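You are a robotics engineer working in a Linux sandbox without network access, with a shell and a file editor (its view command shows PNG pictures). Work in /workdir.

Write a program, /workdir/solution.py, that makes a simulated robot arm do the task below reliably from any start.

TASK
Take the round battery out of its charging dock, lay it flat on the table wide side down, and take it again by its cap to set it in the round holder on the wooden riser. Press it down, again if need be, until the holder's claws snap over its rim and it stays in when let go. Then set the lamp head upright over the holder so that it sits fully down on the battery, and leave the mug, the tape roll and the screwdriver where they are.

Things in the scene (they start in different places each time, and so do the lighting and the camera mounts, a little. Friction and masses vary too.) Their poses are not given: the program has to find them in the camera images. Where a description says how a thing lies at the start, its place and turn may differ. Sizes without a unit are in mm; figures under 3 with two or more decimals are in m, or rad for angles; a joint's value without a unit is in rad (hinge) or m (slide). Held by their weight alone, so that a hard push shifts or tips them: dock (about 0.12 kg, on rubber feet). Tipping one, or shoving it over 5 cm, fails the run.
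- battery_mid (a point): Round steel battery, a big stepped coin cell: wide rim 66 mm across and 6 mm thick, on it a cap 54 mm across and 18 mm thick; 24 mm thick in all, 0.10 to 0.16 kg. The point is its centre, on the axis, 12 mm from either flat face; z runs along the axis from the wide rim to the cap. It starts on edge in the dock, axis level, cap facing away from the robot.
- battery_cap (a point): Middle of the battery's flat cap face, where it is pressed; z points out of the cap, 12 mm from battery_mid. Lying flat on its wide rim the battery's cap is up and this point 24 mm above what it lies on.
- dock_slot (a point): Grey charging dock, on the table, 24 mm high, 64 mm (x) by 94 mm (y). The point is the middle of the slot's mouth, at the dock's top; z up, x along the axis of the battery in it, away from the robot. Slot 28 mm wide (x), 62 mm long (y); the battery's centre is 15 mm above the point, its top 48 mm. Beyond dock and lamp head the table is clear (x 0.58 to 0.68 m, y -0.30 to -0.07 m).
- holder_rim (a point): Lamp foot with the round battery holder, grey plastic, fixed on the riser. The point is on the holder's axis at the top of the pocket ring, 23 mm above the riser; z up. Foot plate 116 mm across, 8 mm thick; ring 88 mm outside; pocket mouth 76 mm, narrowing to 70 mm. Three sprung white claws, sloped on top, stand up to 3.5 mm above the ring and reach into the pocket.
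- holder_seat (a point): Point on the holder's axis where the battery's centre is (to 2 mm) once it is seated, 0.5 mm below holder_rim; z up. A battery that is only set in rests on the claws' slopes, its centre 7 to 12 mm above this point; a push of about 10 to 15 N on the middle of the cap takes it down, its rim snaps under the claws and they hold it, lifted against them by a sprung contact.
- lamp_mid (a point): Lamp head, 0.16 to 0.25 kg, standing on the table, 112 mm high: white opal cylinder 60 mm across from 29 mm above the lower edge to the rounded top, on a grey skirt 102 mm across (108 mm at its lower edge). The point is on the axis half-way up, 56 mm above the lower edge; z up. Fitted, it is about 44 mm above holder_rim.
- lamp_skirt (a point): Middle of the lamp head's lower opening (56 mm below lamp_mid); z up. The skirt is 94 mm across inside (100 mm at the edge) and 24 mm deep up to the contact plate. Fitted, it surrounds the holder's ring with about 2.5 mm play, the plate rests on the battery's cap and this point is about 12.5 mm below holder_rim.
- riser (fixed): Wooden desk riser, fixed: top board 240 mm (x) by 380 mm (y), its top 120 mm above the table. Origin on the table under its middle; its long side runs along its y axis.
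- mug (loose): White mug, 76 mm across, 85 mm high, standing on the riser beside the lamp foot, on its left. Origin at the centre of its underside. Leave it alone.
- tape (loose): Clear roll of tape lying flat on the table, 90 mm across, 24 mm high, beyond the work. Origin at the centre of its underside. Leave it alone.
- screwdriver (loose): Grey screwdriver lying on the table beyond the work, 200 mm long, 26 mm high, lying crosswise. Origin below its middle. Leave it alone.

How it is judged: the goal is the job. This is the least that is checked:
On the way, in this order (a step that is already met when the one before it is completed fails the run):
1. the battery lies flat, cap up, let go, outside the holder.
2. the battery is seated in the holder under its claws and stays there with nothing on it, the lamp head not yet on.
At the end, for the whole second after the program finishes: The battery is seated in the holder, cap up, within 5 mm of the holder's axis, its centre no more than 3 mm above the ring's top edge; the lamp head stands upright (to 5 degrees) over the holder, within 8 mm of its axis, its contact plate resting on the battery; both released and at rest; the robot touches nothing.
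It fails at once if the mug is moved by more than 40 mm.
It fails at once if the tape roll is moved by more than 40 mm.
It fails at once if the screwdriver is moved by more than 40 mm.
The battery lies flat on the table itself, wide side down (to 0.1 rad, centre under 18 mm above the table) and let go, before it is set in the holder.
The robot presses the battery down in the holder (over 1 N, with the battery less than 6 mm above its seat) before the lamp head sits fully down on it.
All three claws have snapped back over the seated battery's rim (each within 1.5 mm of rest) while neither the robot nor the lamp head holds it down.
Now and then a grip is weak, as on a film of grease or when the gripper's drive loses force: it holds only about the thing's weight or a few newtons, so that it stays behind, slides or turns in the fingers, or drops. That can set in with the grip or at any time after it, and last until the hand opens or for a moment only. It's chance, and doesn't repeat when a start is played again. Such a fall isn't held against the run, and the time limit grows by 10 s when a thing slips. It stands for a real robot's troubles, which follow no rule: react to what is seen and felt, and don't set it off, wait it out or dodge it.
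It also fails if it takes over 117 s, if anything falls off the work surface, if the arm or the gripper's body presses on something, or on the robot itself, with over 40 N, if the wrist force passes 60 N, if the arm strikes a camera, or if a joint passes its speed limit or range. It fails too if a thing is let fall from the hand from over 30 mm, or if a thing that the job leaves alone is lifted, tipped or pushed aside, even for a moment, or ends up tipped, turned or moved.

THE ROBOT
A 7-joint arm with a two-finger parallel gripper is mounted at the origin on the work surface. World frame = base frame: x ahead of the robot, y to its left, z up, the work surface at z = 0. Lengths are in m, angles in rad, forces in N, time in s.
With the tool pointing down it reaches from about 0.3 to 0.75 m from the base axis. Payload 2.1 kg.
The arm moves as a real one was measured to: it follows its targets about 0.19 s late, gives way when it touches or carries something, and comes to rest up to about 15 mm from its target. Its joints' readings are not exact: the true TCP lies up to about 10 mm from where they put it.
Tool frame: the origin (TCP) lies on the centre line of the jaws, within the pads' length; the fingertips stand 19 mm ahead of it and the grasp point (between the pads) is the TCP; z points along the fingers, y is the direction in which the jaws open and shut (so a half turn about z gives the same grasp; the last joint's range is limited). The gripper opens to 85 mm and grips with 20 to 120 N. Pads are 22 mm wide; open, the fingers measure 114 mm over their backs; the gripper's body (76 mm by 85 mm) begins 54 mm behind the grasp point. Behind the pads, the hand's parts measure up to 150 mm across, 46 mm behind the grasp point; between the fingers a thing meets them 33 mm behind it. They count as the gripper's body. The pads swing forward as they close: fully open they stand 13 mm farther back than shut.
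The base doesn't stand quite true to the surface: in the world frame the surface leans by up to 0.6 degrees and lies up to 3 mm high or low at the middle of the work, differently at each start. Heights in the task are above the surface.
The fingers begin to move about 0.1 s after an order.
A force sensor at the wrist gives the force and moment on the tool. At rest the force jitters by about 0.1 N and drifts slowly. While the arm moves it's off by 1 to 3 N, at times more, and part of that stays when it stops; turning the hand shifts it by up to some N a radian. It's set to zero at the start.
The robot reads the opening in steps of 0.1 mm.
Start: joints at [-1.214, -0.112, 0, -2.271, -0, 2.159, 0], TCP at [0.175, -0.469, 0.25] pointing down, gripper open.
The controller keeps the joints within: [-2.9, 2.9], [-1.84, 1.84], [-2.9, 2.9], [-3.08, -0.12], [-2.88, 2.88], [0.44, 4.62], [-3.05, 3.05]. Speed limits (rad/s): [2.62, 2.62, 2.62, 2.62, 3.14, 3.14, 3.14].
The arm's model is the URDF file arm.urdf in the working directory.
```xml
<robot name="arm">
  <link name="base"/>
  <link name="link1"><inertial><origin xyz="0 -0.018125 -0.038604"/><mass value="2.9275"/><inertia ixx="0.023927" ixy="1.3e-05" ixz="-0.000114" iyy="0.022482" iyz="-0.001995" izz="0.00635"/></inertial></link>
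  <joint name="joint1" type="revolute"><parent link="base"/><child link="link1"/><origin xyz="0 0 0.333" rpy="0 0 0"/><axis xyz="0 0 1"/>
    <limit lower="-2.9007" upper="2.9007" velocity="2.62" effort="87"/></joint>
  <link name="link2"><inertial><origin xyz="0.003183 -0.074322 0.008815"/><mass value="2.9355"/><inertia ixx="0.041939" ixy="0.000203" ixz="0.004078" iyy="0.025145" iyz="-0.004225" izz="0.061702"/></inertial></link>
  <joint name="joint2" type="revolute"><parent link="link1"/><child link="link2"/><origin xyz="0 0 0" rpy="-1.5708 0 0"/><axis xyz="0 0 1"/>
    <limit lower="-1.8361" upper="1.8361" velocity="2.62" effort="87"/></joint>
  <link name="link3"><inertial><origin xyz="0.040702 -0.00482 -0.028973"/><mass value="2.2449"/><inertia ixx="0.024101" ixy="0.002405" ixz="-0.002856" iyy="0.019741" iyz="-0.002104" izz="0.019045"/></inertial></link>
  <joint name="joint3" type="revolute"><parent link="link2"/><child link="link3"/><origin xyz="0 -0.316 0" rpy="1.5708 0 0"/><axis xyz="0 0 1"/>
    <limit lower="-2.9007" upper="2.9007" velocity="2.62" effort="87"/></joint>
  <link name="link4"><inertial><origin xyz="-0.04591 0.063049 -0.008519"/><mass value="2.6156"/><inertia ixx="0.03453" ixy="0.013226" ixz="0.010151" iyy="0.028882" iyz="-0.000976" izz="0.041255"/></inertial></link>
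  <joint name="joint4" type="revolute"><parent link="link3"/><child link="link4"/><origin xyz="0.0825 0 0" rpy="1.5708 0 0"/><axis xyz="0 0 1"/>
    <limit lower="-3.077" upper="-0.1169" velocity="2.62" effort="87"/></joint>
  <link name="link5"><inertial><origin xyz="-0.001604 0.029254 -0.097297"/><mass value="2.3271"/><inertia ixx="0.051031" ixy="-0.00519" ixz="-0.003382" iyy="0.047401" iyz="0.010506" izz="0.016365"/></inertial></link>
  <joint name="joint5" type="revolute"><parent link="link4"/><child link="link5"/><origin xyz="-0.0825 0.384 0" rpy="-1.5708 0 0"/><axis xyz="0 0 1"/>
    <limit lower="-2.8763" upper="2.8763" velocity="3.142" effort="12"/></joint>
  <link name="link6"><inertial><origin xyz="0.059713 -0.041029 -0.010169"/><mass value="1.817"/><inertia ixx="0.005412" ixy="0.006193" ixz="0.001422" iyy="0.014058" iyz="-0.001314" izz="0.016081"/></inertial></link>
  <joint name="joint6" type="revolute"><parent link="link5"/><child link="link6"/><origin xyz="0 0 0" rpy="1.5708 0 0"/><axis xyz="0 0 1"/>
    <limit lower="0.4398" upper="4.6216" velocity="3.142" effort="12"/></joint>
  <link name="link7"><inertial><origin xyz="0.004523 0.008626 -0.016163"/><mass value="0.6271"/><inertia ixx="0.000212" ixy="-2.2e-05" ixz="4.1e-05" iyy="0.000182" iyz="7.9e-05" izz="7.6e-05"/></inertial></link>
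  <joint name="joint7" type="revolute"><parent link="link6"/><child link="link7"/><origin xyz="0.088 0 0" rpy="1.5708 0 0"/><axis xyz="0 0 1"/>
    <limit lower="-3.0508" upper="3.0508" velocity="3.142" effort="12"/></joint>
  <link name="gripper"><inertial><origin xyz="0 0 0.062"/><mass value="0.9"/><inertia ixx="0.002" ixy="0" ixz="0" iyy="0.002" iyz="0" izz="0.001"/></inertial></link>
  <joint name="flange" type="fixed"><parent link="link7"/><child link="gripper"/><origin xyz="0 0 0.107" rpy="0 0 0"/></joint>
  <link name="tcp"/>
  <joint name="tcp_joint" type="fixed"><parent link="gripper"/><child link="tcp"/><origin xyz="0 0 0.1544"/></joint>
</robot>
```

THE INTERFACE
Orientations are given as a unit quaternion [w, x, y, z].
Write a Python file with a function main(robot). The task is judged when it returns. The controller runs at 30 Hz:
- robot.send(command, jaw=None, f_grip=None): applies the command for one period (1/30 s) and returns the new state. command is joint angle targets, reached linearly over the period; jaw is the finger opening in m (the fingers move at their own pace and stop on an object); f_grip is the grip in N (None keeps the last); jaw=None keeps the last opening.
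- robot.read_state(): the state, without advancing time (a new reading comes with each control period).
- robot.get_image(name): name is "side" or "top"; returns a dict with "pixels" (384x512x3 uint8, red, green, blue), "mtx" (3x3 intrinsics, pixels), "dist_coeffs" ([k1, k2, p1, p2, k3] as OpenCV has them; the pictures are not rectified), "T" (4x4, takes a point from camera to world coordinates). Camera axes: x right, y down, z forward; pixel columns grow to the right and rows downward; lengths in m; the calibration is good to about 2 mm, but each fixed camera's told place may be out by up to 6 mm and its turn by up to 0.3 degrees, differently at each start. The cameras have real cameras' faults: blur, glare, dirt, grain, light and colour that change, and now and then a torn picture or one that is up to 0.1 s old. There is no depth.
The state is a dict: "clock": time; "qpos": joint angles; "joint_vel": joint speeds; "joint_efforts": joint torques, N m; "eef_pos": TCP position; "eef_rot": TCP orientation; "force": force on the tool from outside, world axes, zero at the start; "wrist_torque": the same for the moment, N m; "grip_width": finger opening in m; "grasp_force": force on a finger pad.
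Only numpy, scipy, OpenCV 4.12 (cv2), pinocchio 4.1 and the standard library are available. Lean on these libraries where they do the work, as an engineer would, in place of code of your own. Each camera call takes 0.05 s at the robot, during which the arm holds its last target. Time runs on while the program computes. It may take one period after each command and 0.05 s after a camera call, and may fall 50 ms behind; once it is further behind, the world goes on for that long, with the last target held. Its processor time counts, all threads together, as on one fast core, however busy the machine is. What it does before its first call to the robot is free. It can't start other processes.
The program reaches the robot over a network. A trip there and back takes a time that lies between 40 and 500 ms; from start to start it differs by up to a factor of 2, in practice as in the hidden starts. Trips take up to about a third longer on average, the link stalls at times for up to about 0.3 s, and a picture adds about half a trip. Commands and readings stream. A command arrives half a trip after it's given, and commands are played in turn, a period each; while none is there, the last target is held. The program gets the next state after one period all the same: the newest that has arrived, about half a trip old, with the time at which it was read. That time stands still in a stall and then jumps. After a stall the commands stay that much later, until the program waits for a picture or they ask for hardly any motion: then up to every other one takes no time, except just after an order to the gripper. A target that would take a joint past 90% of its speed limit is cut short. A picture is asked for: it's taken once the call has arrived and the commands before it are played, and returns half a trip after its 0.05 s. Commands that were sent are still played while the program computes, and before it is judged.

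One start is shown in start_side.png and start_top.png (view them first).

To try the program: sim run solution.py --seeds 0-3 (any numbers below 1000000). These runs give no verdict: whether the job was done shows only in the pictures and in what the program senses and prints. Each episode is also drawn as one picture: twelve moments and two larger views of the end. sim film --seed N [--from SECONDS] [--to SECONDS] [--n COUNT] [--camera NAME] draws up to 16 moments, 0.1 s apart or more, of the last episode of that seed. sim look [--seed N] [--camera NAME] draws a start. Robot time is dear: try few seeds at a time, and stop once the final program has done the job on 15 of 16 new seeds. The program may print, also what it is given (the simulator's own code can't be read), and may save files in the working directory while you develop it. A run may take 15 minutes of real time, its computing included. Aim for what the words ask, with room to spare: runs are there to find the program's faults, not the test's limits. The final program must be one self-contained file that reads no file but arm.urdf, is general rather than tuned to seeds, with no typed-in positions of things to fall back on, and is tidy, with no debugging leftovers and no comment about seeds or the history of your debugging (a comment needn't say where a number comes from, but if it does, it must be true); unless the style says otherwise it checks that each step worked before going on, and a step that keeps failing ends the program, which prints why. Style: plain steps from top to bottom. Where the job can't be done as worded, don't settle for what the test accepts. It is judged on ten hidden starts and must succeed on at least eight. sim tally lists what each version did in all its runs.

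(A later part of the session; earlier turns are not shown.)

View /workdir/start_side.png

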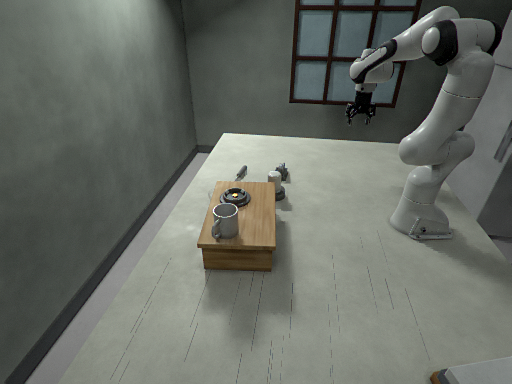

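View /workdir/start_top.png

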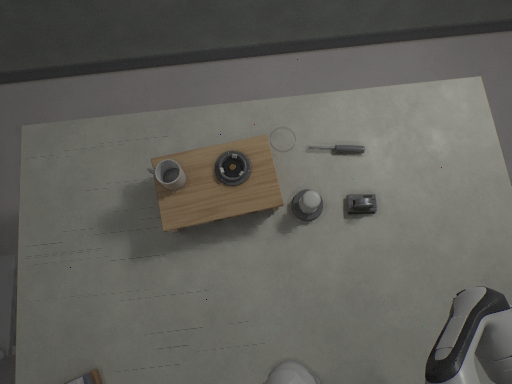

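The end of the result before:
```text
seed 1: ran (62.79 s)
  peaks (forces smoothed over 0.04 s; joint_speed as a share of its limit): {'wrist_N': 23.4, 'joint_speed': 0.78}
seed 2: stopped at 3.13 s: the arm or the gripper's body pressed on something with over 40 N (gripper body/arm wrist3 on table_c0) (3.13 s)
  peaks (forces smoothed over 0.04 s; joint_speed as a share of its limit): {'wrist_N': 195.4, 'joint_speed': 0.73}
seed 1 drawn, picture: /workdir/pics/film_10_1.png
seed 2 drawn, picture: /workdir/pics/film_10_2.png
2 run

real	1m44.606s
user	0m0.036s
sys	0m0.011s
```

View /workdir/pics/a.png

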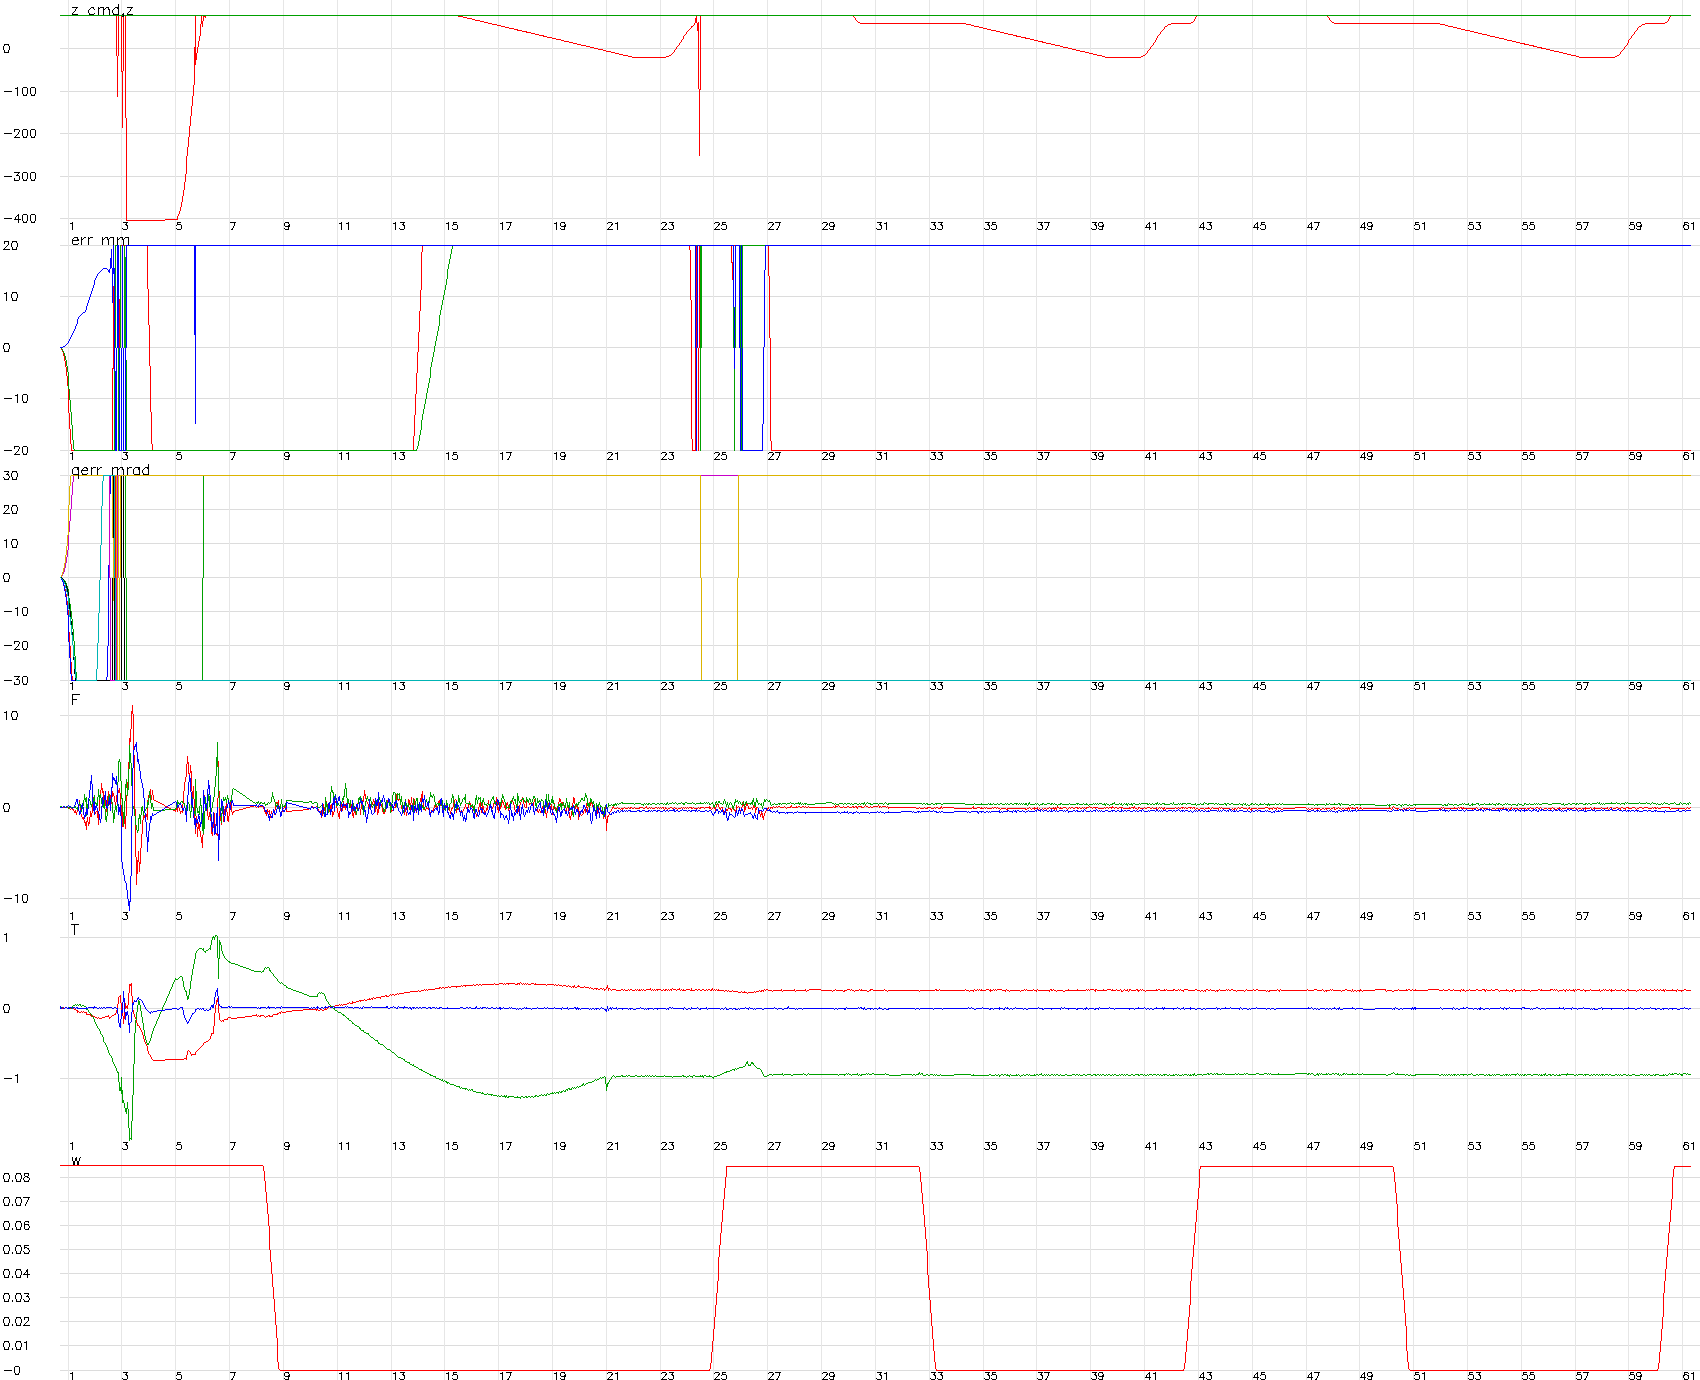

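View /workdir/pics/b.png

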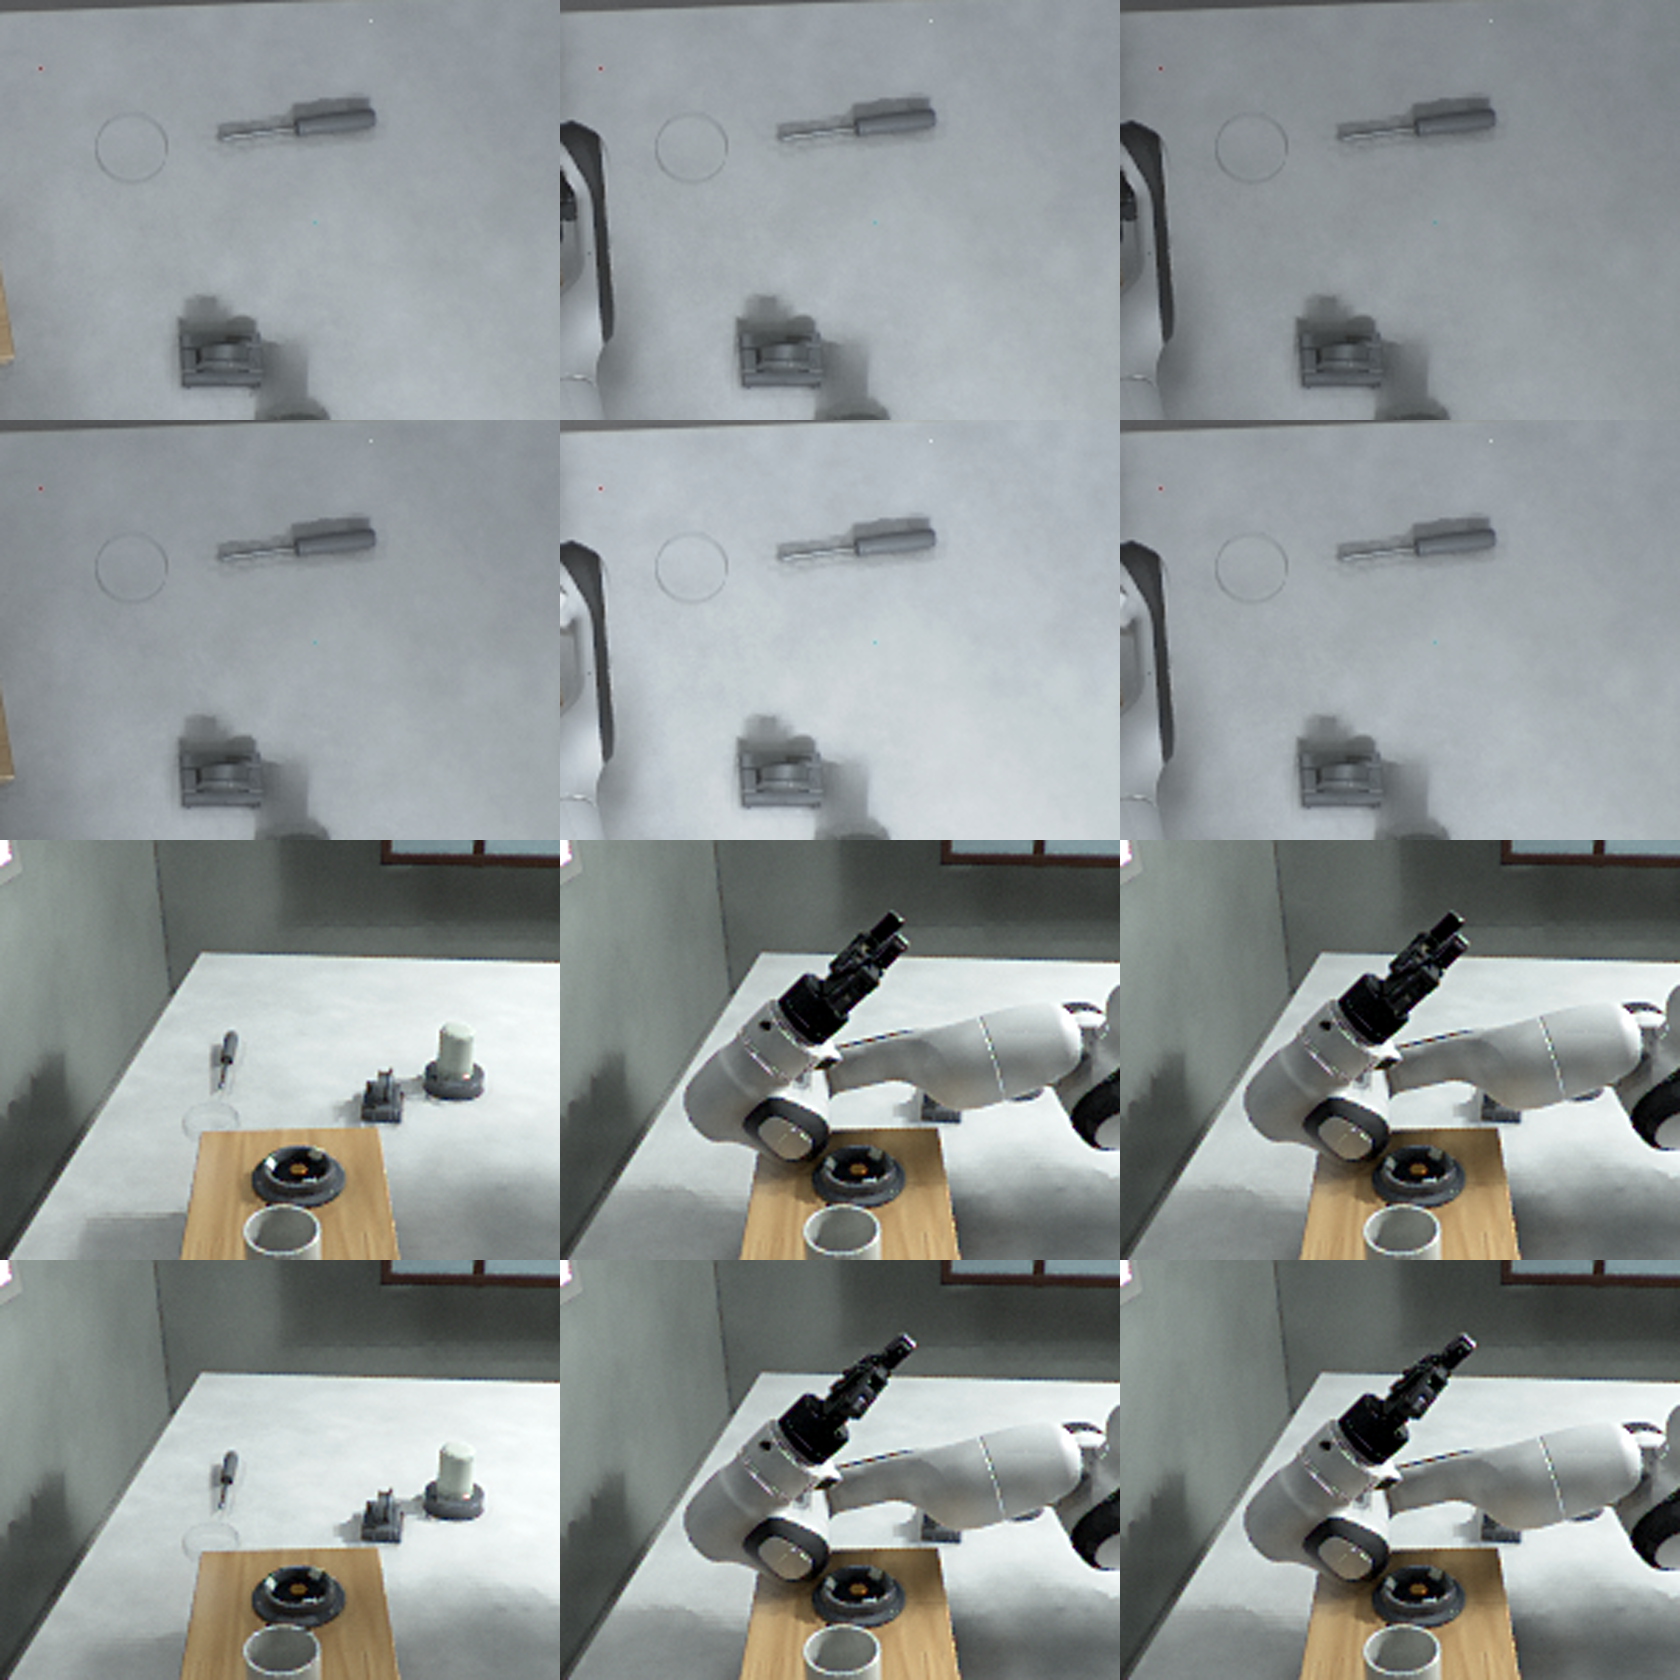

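```bash
cd /workdir; python3 - <<'E'
s=open('dev/exp1.py').read()
s=s.replace("""        q+=J.T@np.linalg.solve(J@J.T+1e-5*np.eye(6),e)
    return q""","""        q+=J.T@np.linalg.solve(J@J.T+1e-4*np.eye(6),e)
    assert np.abs(e).max()<1e-4 and q[3]<-.6
    return q""")
s=s.replace("(('back',-.785),('down',0),('fwd',.785))","(('back',-.5),('down',0),('fwd',.7))")
s=s.replace("move([.62,-.18,.2],R,2.5 if nm=='back' else 1.5)","x=.59 if tilt<=0 else .67;move([x,-.10,.17],R,2.5 if nm=='back' else 1.5)")
s=s.replace("        x=.62 if tilt<=0 else .67\n","").replace("-.18,.06","-.10,.05").replace("move([.62,-.18,.2],R,1)","move([x,-.10,.17],R,1)")
s=s.replace("hold(1.2,jaw=0.0)","hold(1.2,jaw=0.0 if tilt else .054)")
open('dev/exp1.py','w').write(s)
E
cat > dev/dry.py <<'E'
import sys,numpy as np;sys.path.insert(0,'dev')
import exp1
class R:
    q=np.array([-1.214,-.112,0,-2.271,0,2.159,0]);t=0;vm=0
    def read_state(s):
        p=exp1.fk(s.q)[0];return dict(qpos=s.q,force=np.array([0,0,max(0,.015-p[2])*1000]))
    def send(s,q,**k):
        s.vm=max(s.vm,abs(q-s.q).max()*30);s.q=q;s.t+=1/30;return s.read_state()
    def get_image(s,n):print(s.q.round(2),s.vm,s.t)
exp1.pickle.dump=lambda *a:0
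exp1.main(R())
E
rm data/exp1*; python3 dev/dry.py | uniq; rm -f data/exp1*; sim look --seed 1 --camera foo
```

View /workdir/pics/film_10_2.png

```text
[-1.21 -0.11  0.   -2.27  0.    2.16  0.  ] 0 0
[-0.48  0.73  0.48 -1.32 -0.33  1.47  0.03] 1.0187378904782074 3.4999999999999973
[-0.46  0.89  0.44 -1.38 -0.38  1.67  0.06] 1.0187378904782074 5.6999999999999895
[-0.46  0.89  0.44 -1.38 -0.38  1.67  0.06] 1.0187378904782074 6.899999999999985
[-0.71  0.32  0.57 -2.   -0.22  2.25 -0.02] 1.0187378904782074 16.29999999999997
[-0.63  0.54  0.47 -2.02 -0.39  2.48  0.09] 1.0187378904782074 18.500000000000078
[-0.63  0.54  0.47 -2.02 -0.39  2.48  0.09] 1.0187378904782074 19.700000000000138
[-0.61  0.36  0.39 -2.28 -0.31  3.3   0.04] 1.3091448160953512 29.100000000000605
[-0.37  0.65  0.15 -2.21 -0.23  3.54 -0.04] 1.3091448160953512 31.300000000000715
[-0.37  0.65  0.15 -2.21 -0.23  3.54 -0.04] 1.3091448160953512 32.50000000000072
refused: cameras: side, top
```

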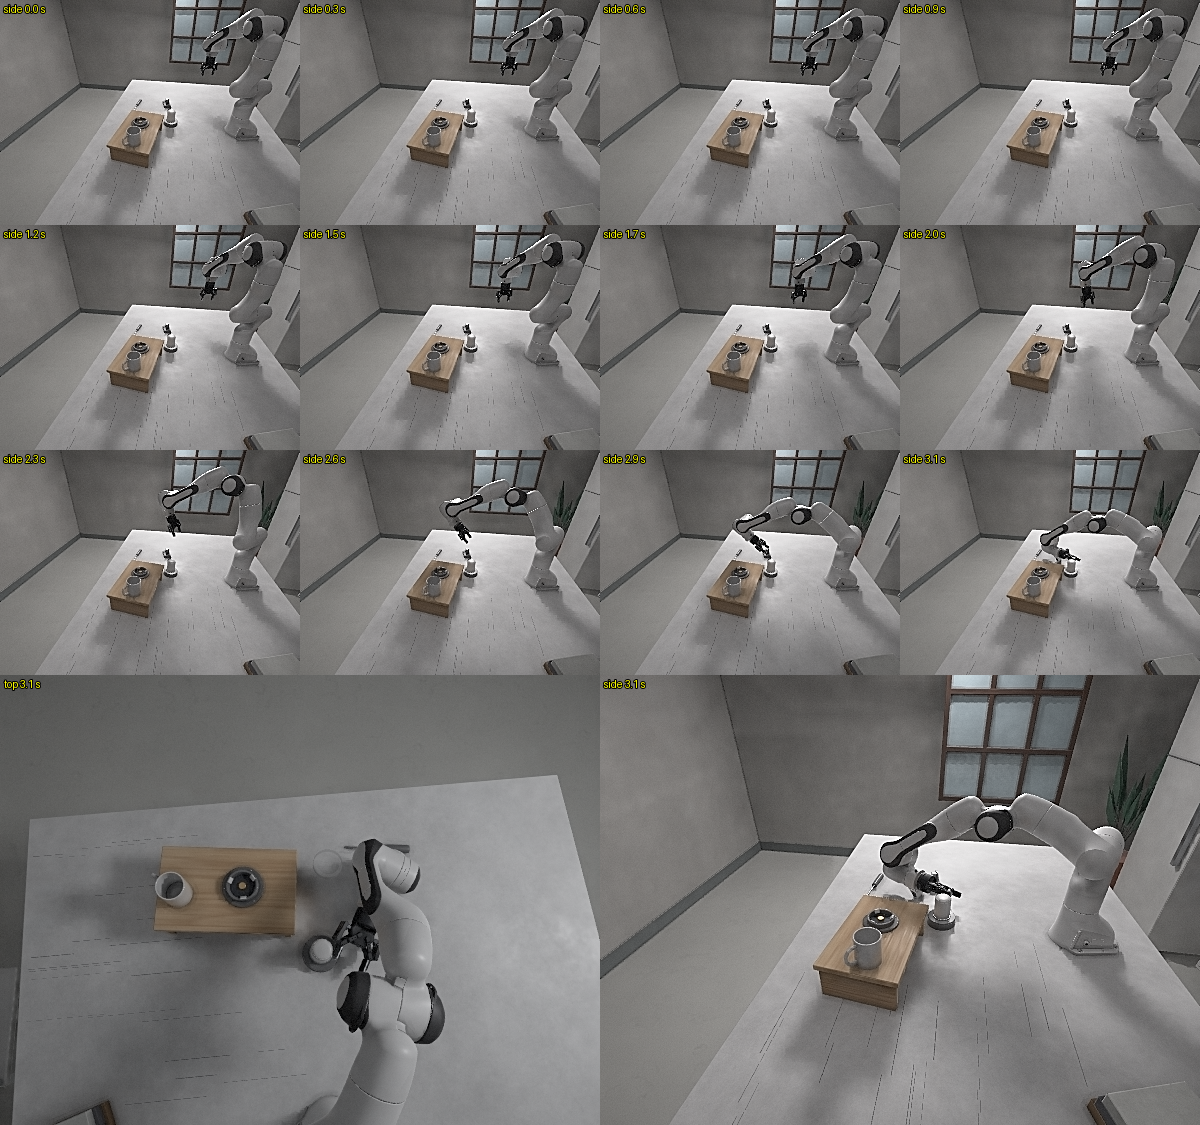

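```bash
cd /workdir; python3 -c "
import pickle,glob
for f in sorted(glob.glob('data/start*')): print(pickle.load(open(f,'rb'))['top'][0]['T'][0].round(4))"; sim run dev/exp1.py --seeds 7; python3 dev/p1.py 0
```

View /workdir/pics/a.png

View /workdir/pics/b.png

```text
[ 0.0887 -0.9731  0.2125  0.3341]
[-0.0238 -0.9731  0.2292  0.3397]
[-0.094  -0.9677  0.2341  0.3312]
[-0.0382 -0.9727  0.2288  0.3322]
[ 0.0807 -0.9695  0.2314  0.3303]
[-0.0988 -0.9692  0.2255  0.3321]
[ 0.024  -0.9781  0.2068  0.3679]
[ 0.101  -0.9639  0.2463  0.313 ]
seed 7: ran (45.95 s)
  peaks (forces smoothed over 0.04 s; joint_speed as a share of its limit): {'wrist_N': 13.19, 'joint_speed': 0.4}
seed 7 drawn, picture: /workdir/pics/film_11_7.png
1 run
```

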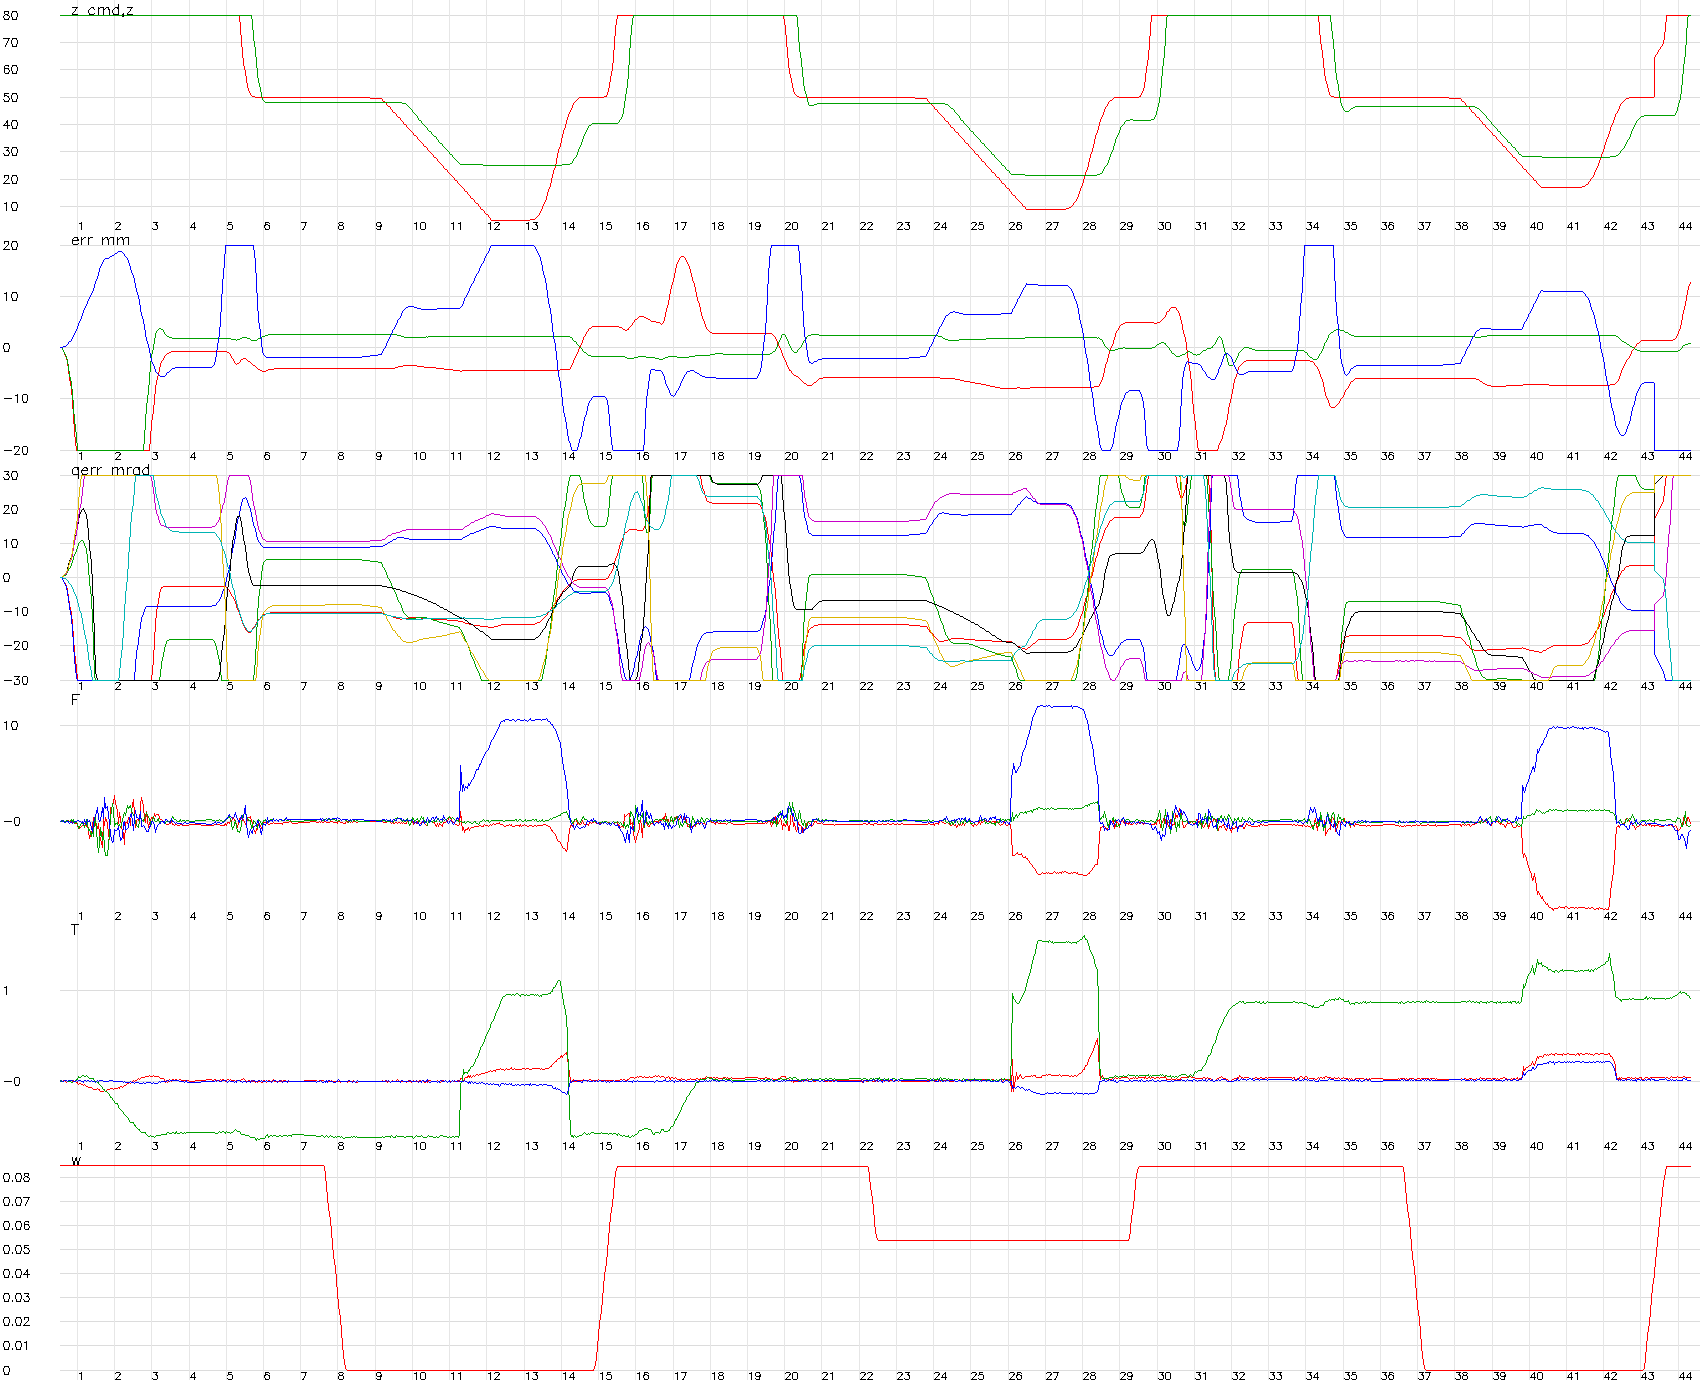

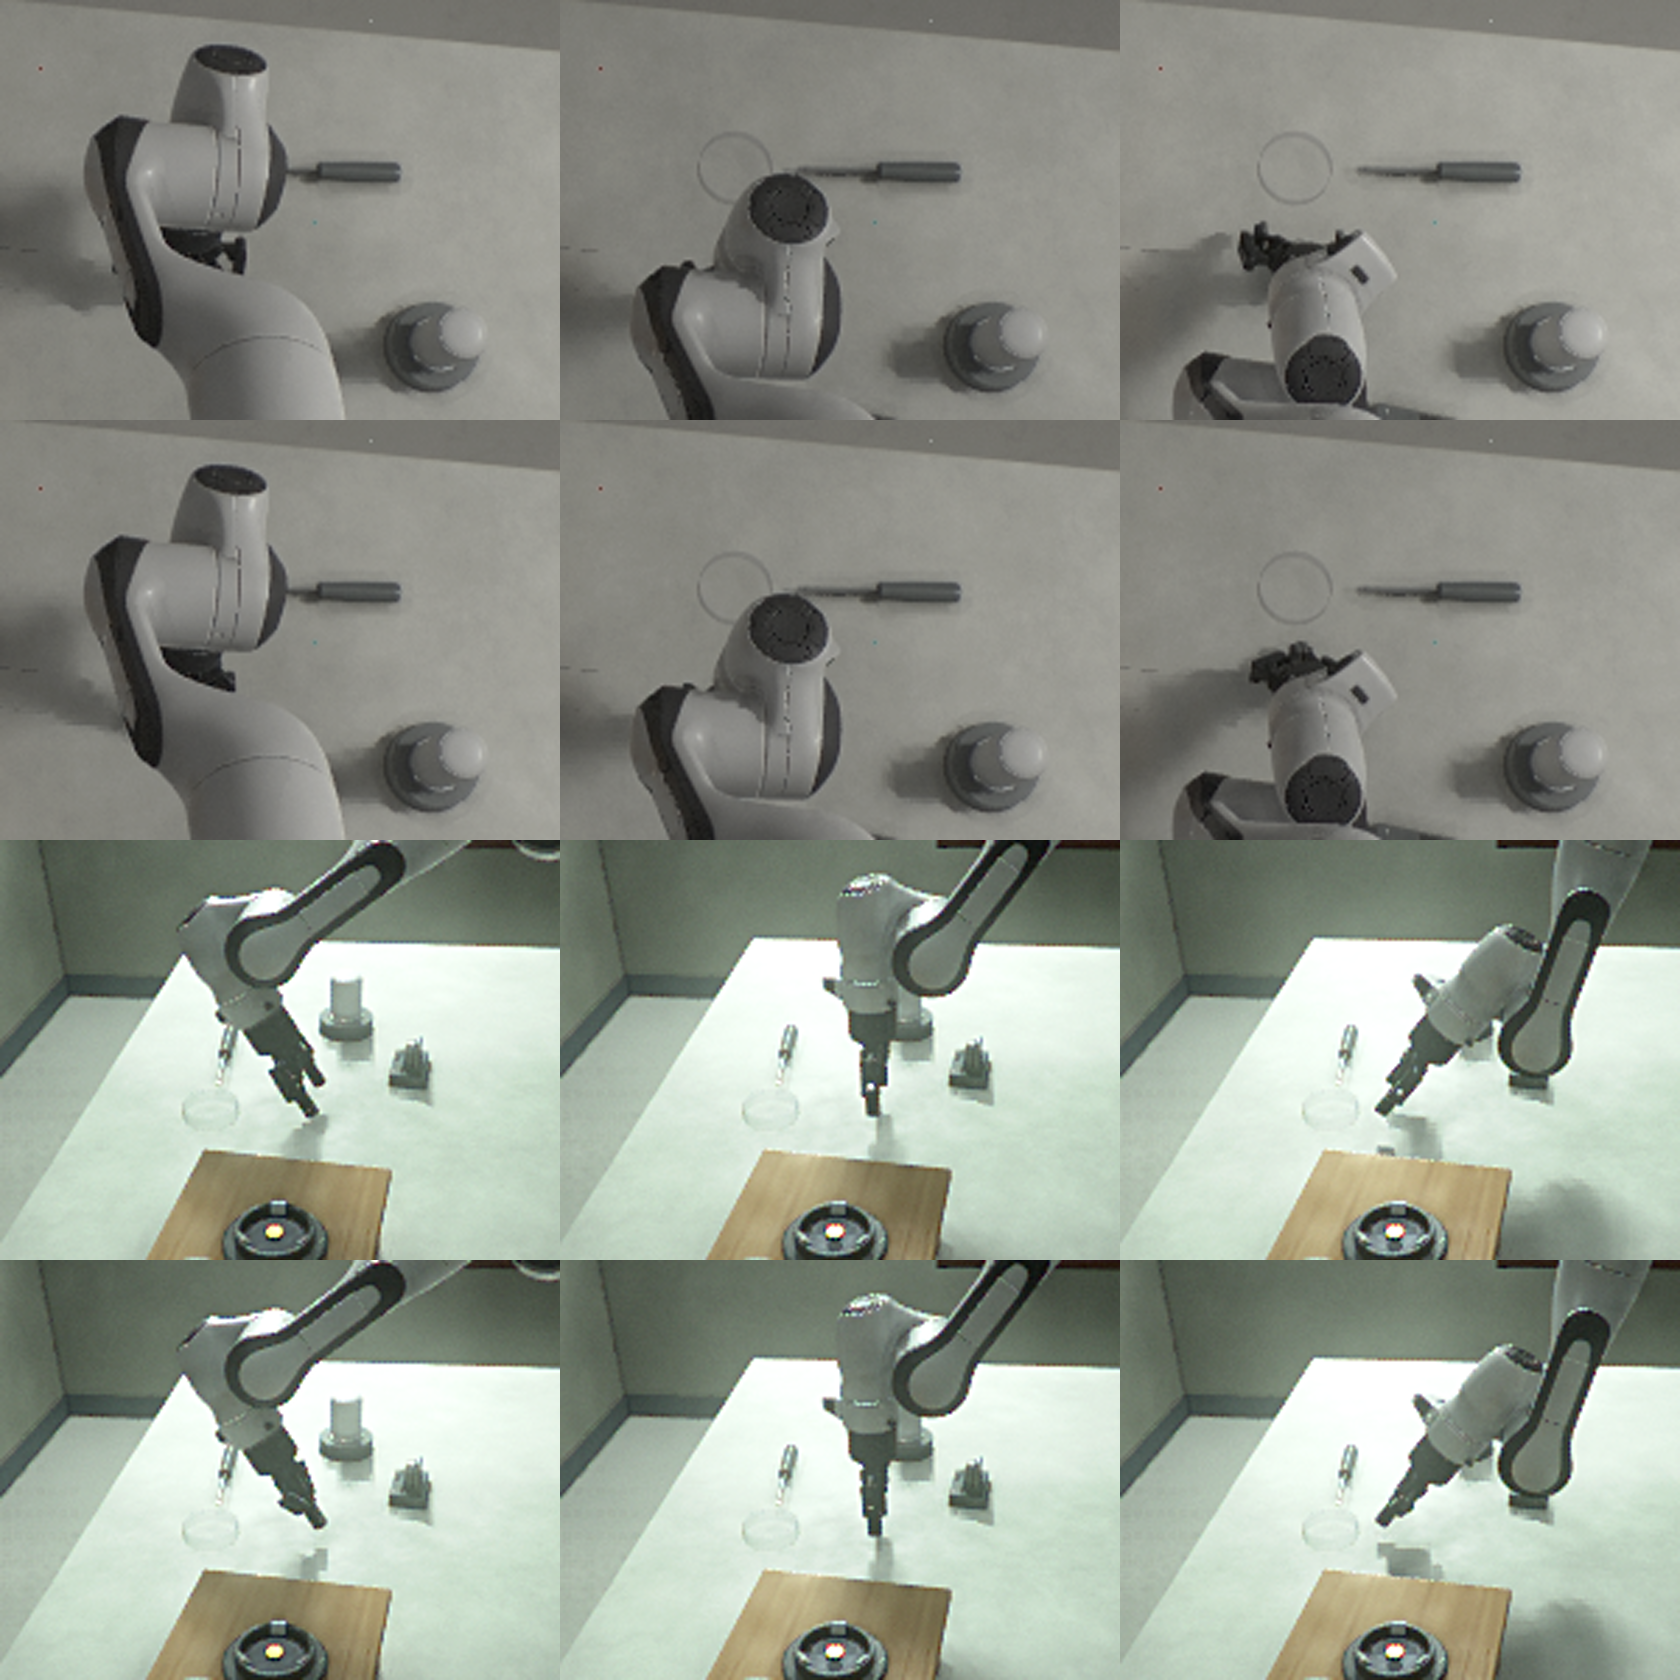

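```bash
cd /workdir; cat > dev/id.py <<'E'
import sys,glob,pickle,numpy as np,pinocchio as pin
from exp1 import M,D,F
from plot import plot
np.set_printoptions(precision=3,suppress=True,linewidth=160)
L,I=pickle.load(open(sorted(glob.glob('data/exp1*'))[0],'rb'))
g=lambda k:np.array([l[k] for l in L])
q,qc,v,tau,t,f=g('qpos'),g('qc'),g('joint_vel'),g('joint_efforts'),g('clock'),g('force')
G=np.array([pin.computeGeneralizedGravity(M,D,x).copy() for x in q])
J=np.array([pin.computeFrameJacobian(M,D,x,F,pin.LOCAL_WORLD_ALIGNED).copy() for x in q])
r=tau-G
plot(t,[('j%d  tau-g, 30*err, 5*v'%(j+1),np.c_[r[:,j].clip(-4,4),(30*(qc-q)[:,j]).clip(-2,2),(5*v[:,j]).clip(-2,2)]) for j in range(7)],'pics/a.png')
print(np.round(np.diff(t)[:100]*30,2))
for i in range(10,len(t)-1):
    if np.abs(qc[i]-qc[i-20]).max()<1e-5 and np.abs(qc[i+1]-qc[i]).max()>1e-6: print(round(t[i],1),(qc[i]-q[i])*1e3,r[i-5:i].mean(0),f[i],g('eef_pos')[i]*1e3)
E
python3 dev/id.py
```

View /workdir/pics/a.png

```text
[1. 1. 1. 1. 1. 1. 1. 1. 1. 1. 1. 1. 1. 1. 1. 1. 1. 1. 1. 1. 1. 1. 1. 1. 1. 1. 1. 1. 1. 1. 1. 1. 1. 1. 1. 1. 1. 1. 1. 1. 1. 1. 1. 1. 1. 1. 1. 1. 1. 1. 1. 1. 1.
 1. 1. 1. 1. 1. 1. 1. 1. 1. 1. 1. 1. 1. 1. 1. 1. 1. 1. 1. 1. 1. 1. 1. 1. 1. 1. 1. 1. 1. 1. 1. 1. 1. 1. 1. 1. 1. 1. 1. 1. 1. 1. 1. 1. 1. 1. 1.]
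4.0 [  2.749  18.074   8.369  35.892 -14.734 -36.432 -13.294] [-0.081 -0.002  0.53   1.28  -0.609 -0.98  -0.308] [-0.306  0.02  -0.113] [589.244 -98.306 166.141]
8.6 [ 10.226  -5.216  -8.785   2.351 -10.539   8.042  10.46 ] [ 0.159 -1.249 -0.438  0.825 -0.639  0.499  0.316] [0.027 0.026 0.186] [585.851 -97.421  48.054]
13.1 [ 13.751  37.308 -14.445  18.182 -17.974  31.828  11.643] [ 0.086  5.53  -2.245 -1.687 -0.873  0.92   0.309] [-0.422  0.136 10.65 ] [585.453 -97.789  24.947]
13.2 [ 13.747  37.298 -14.442  18.185 -17.97   31.824  11.64 ] [ 0.085  5.532 -2.246 -1.685 -0.872  0.917  0.307] [-0.434  0.135 10.671] [585.449 -97.787  24.944]
18.6 [-21.596 -27.625  15.943 -27.155  23.941  20.427 -23.743] [-1.359 -2.217  0.79  -0.135  0.879  0.717 -0.313] [-0.299 -0.013  0.102] [ 592.746 -101.304  163.966]
23.2 [ 13.861  -0.954 -12.368   6.704 -16.43   11.618  19.932] [ 0.252 -0.909 -0.664  1.076 -0.691  0.685  0.315] [-0.341  0.05   0.159] [584.079 -97.654  47.792]
27.5 [ 18.091  35.864 -21.621  21.924 -21.246  31.125  12.185] [ 0.194  3.111 -2.029 -0.126 -0.798  0.808  0.155] [-5.334  1.385 11.944] [582.166 -98.069  21.192]
27.5 [ 18.094  35.854 -21.621  21.926 -21.24   31.117  12.182] [ 0.193  3.111 -2.026 -0.124 -0.795  0.807  0.154] [-5.246  1.305 11.913] [582.164 -98.069  21.19 ]
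33.0 [ 13.091  -2.284 -16.167  -1.533 -19.858  24.773  25.244] [ 0.292 -0.797 -0.807  0.42  -0.684  1.031  0.305] [-0.279  0.145 -0.054] [ 667.517 -100.572  165.343]
37.5 [ 17.006   6.963 -11.616  10.03   24.44   21.882 -20.622] [ 0.306 -0.582 -0.861  1.047  0.829  0.956 -0.313] [-0.475  0.012 -0.124] [663.995 -97.857  46.467]
41.3 [ 19.784  45.165 -12.934  35.378  29.057  25.769 -25.645] [ 0.413  3.498 -1.288  0.315  1.057  0.238 -0.325] [-8.946  1.132  9.717] [662.631 -97.644  27.92 ]
41.4 [ 19.782  45.159 -12.935  35.376  29.056  25.764 -25.644] [ 0.417  3.499 -1.287  0.316  1.054  0.236 -0.327] [-9.004  1.122  9.684] [662.631 -97.641  27.921]
```

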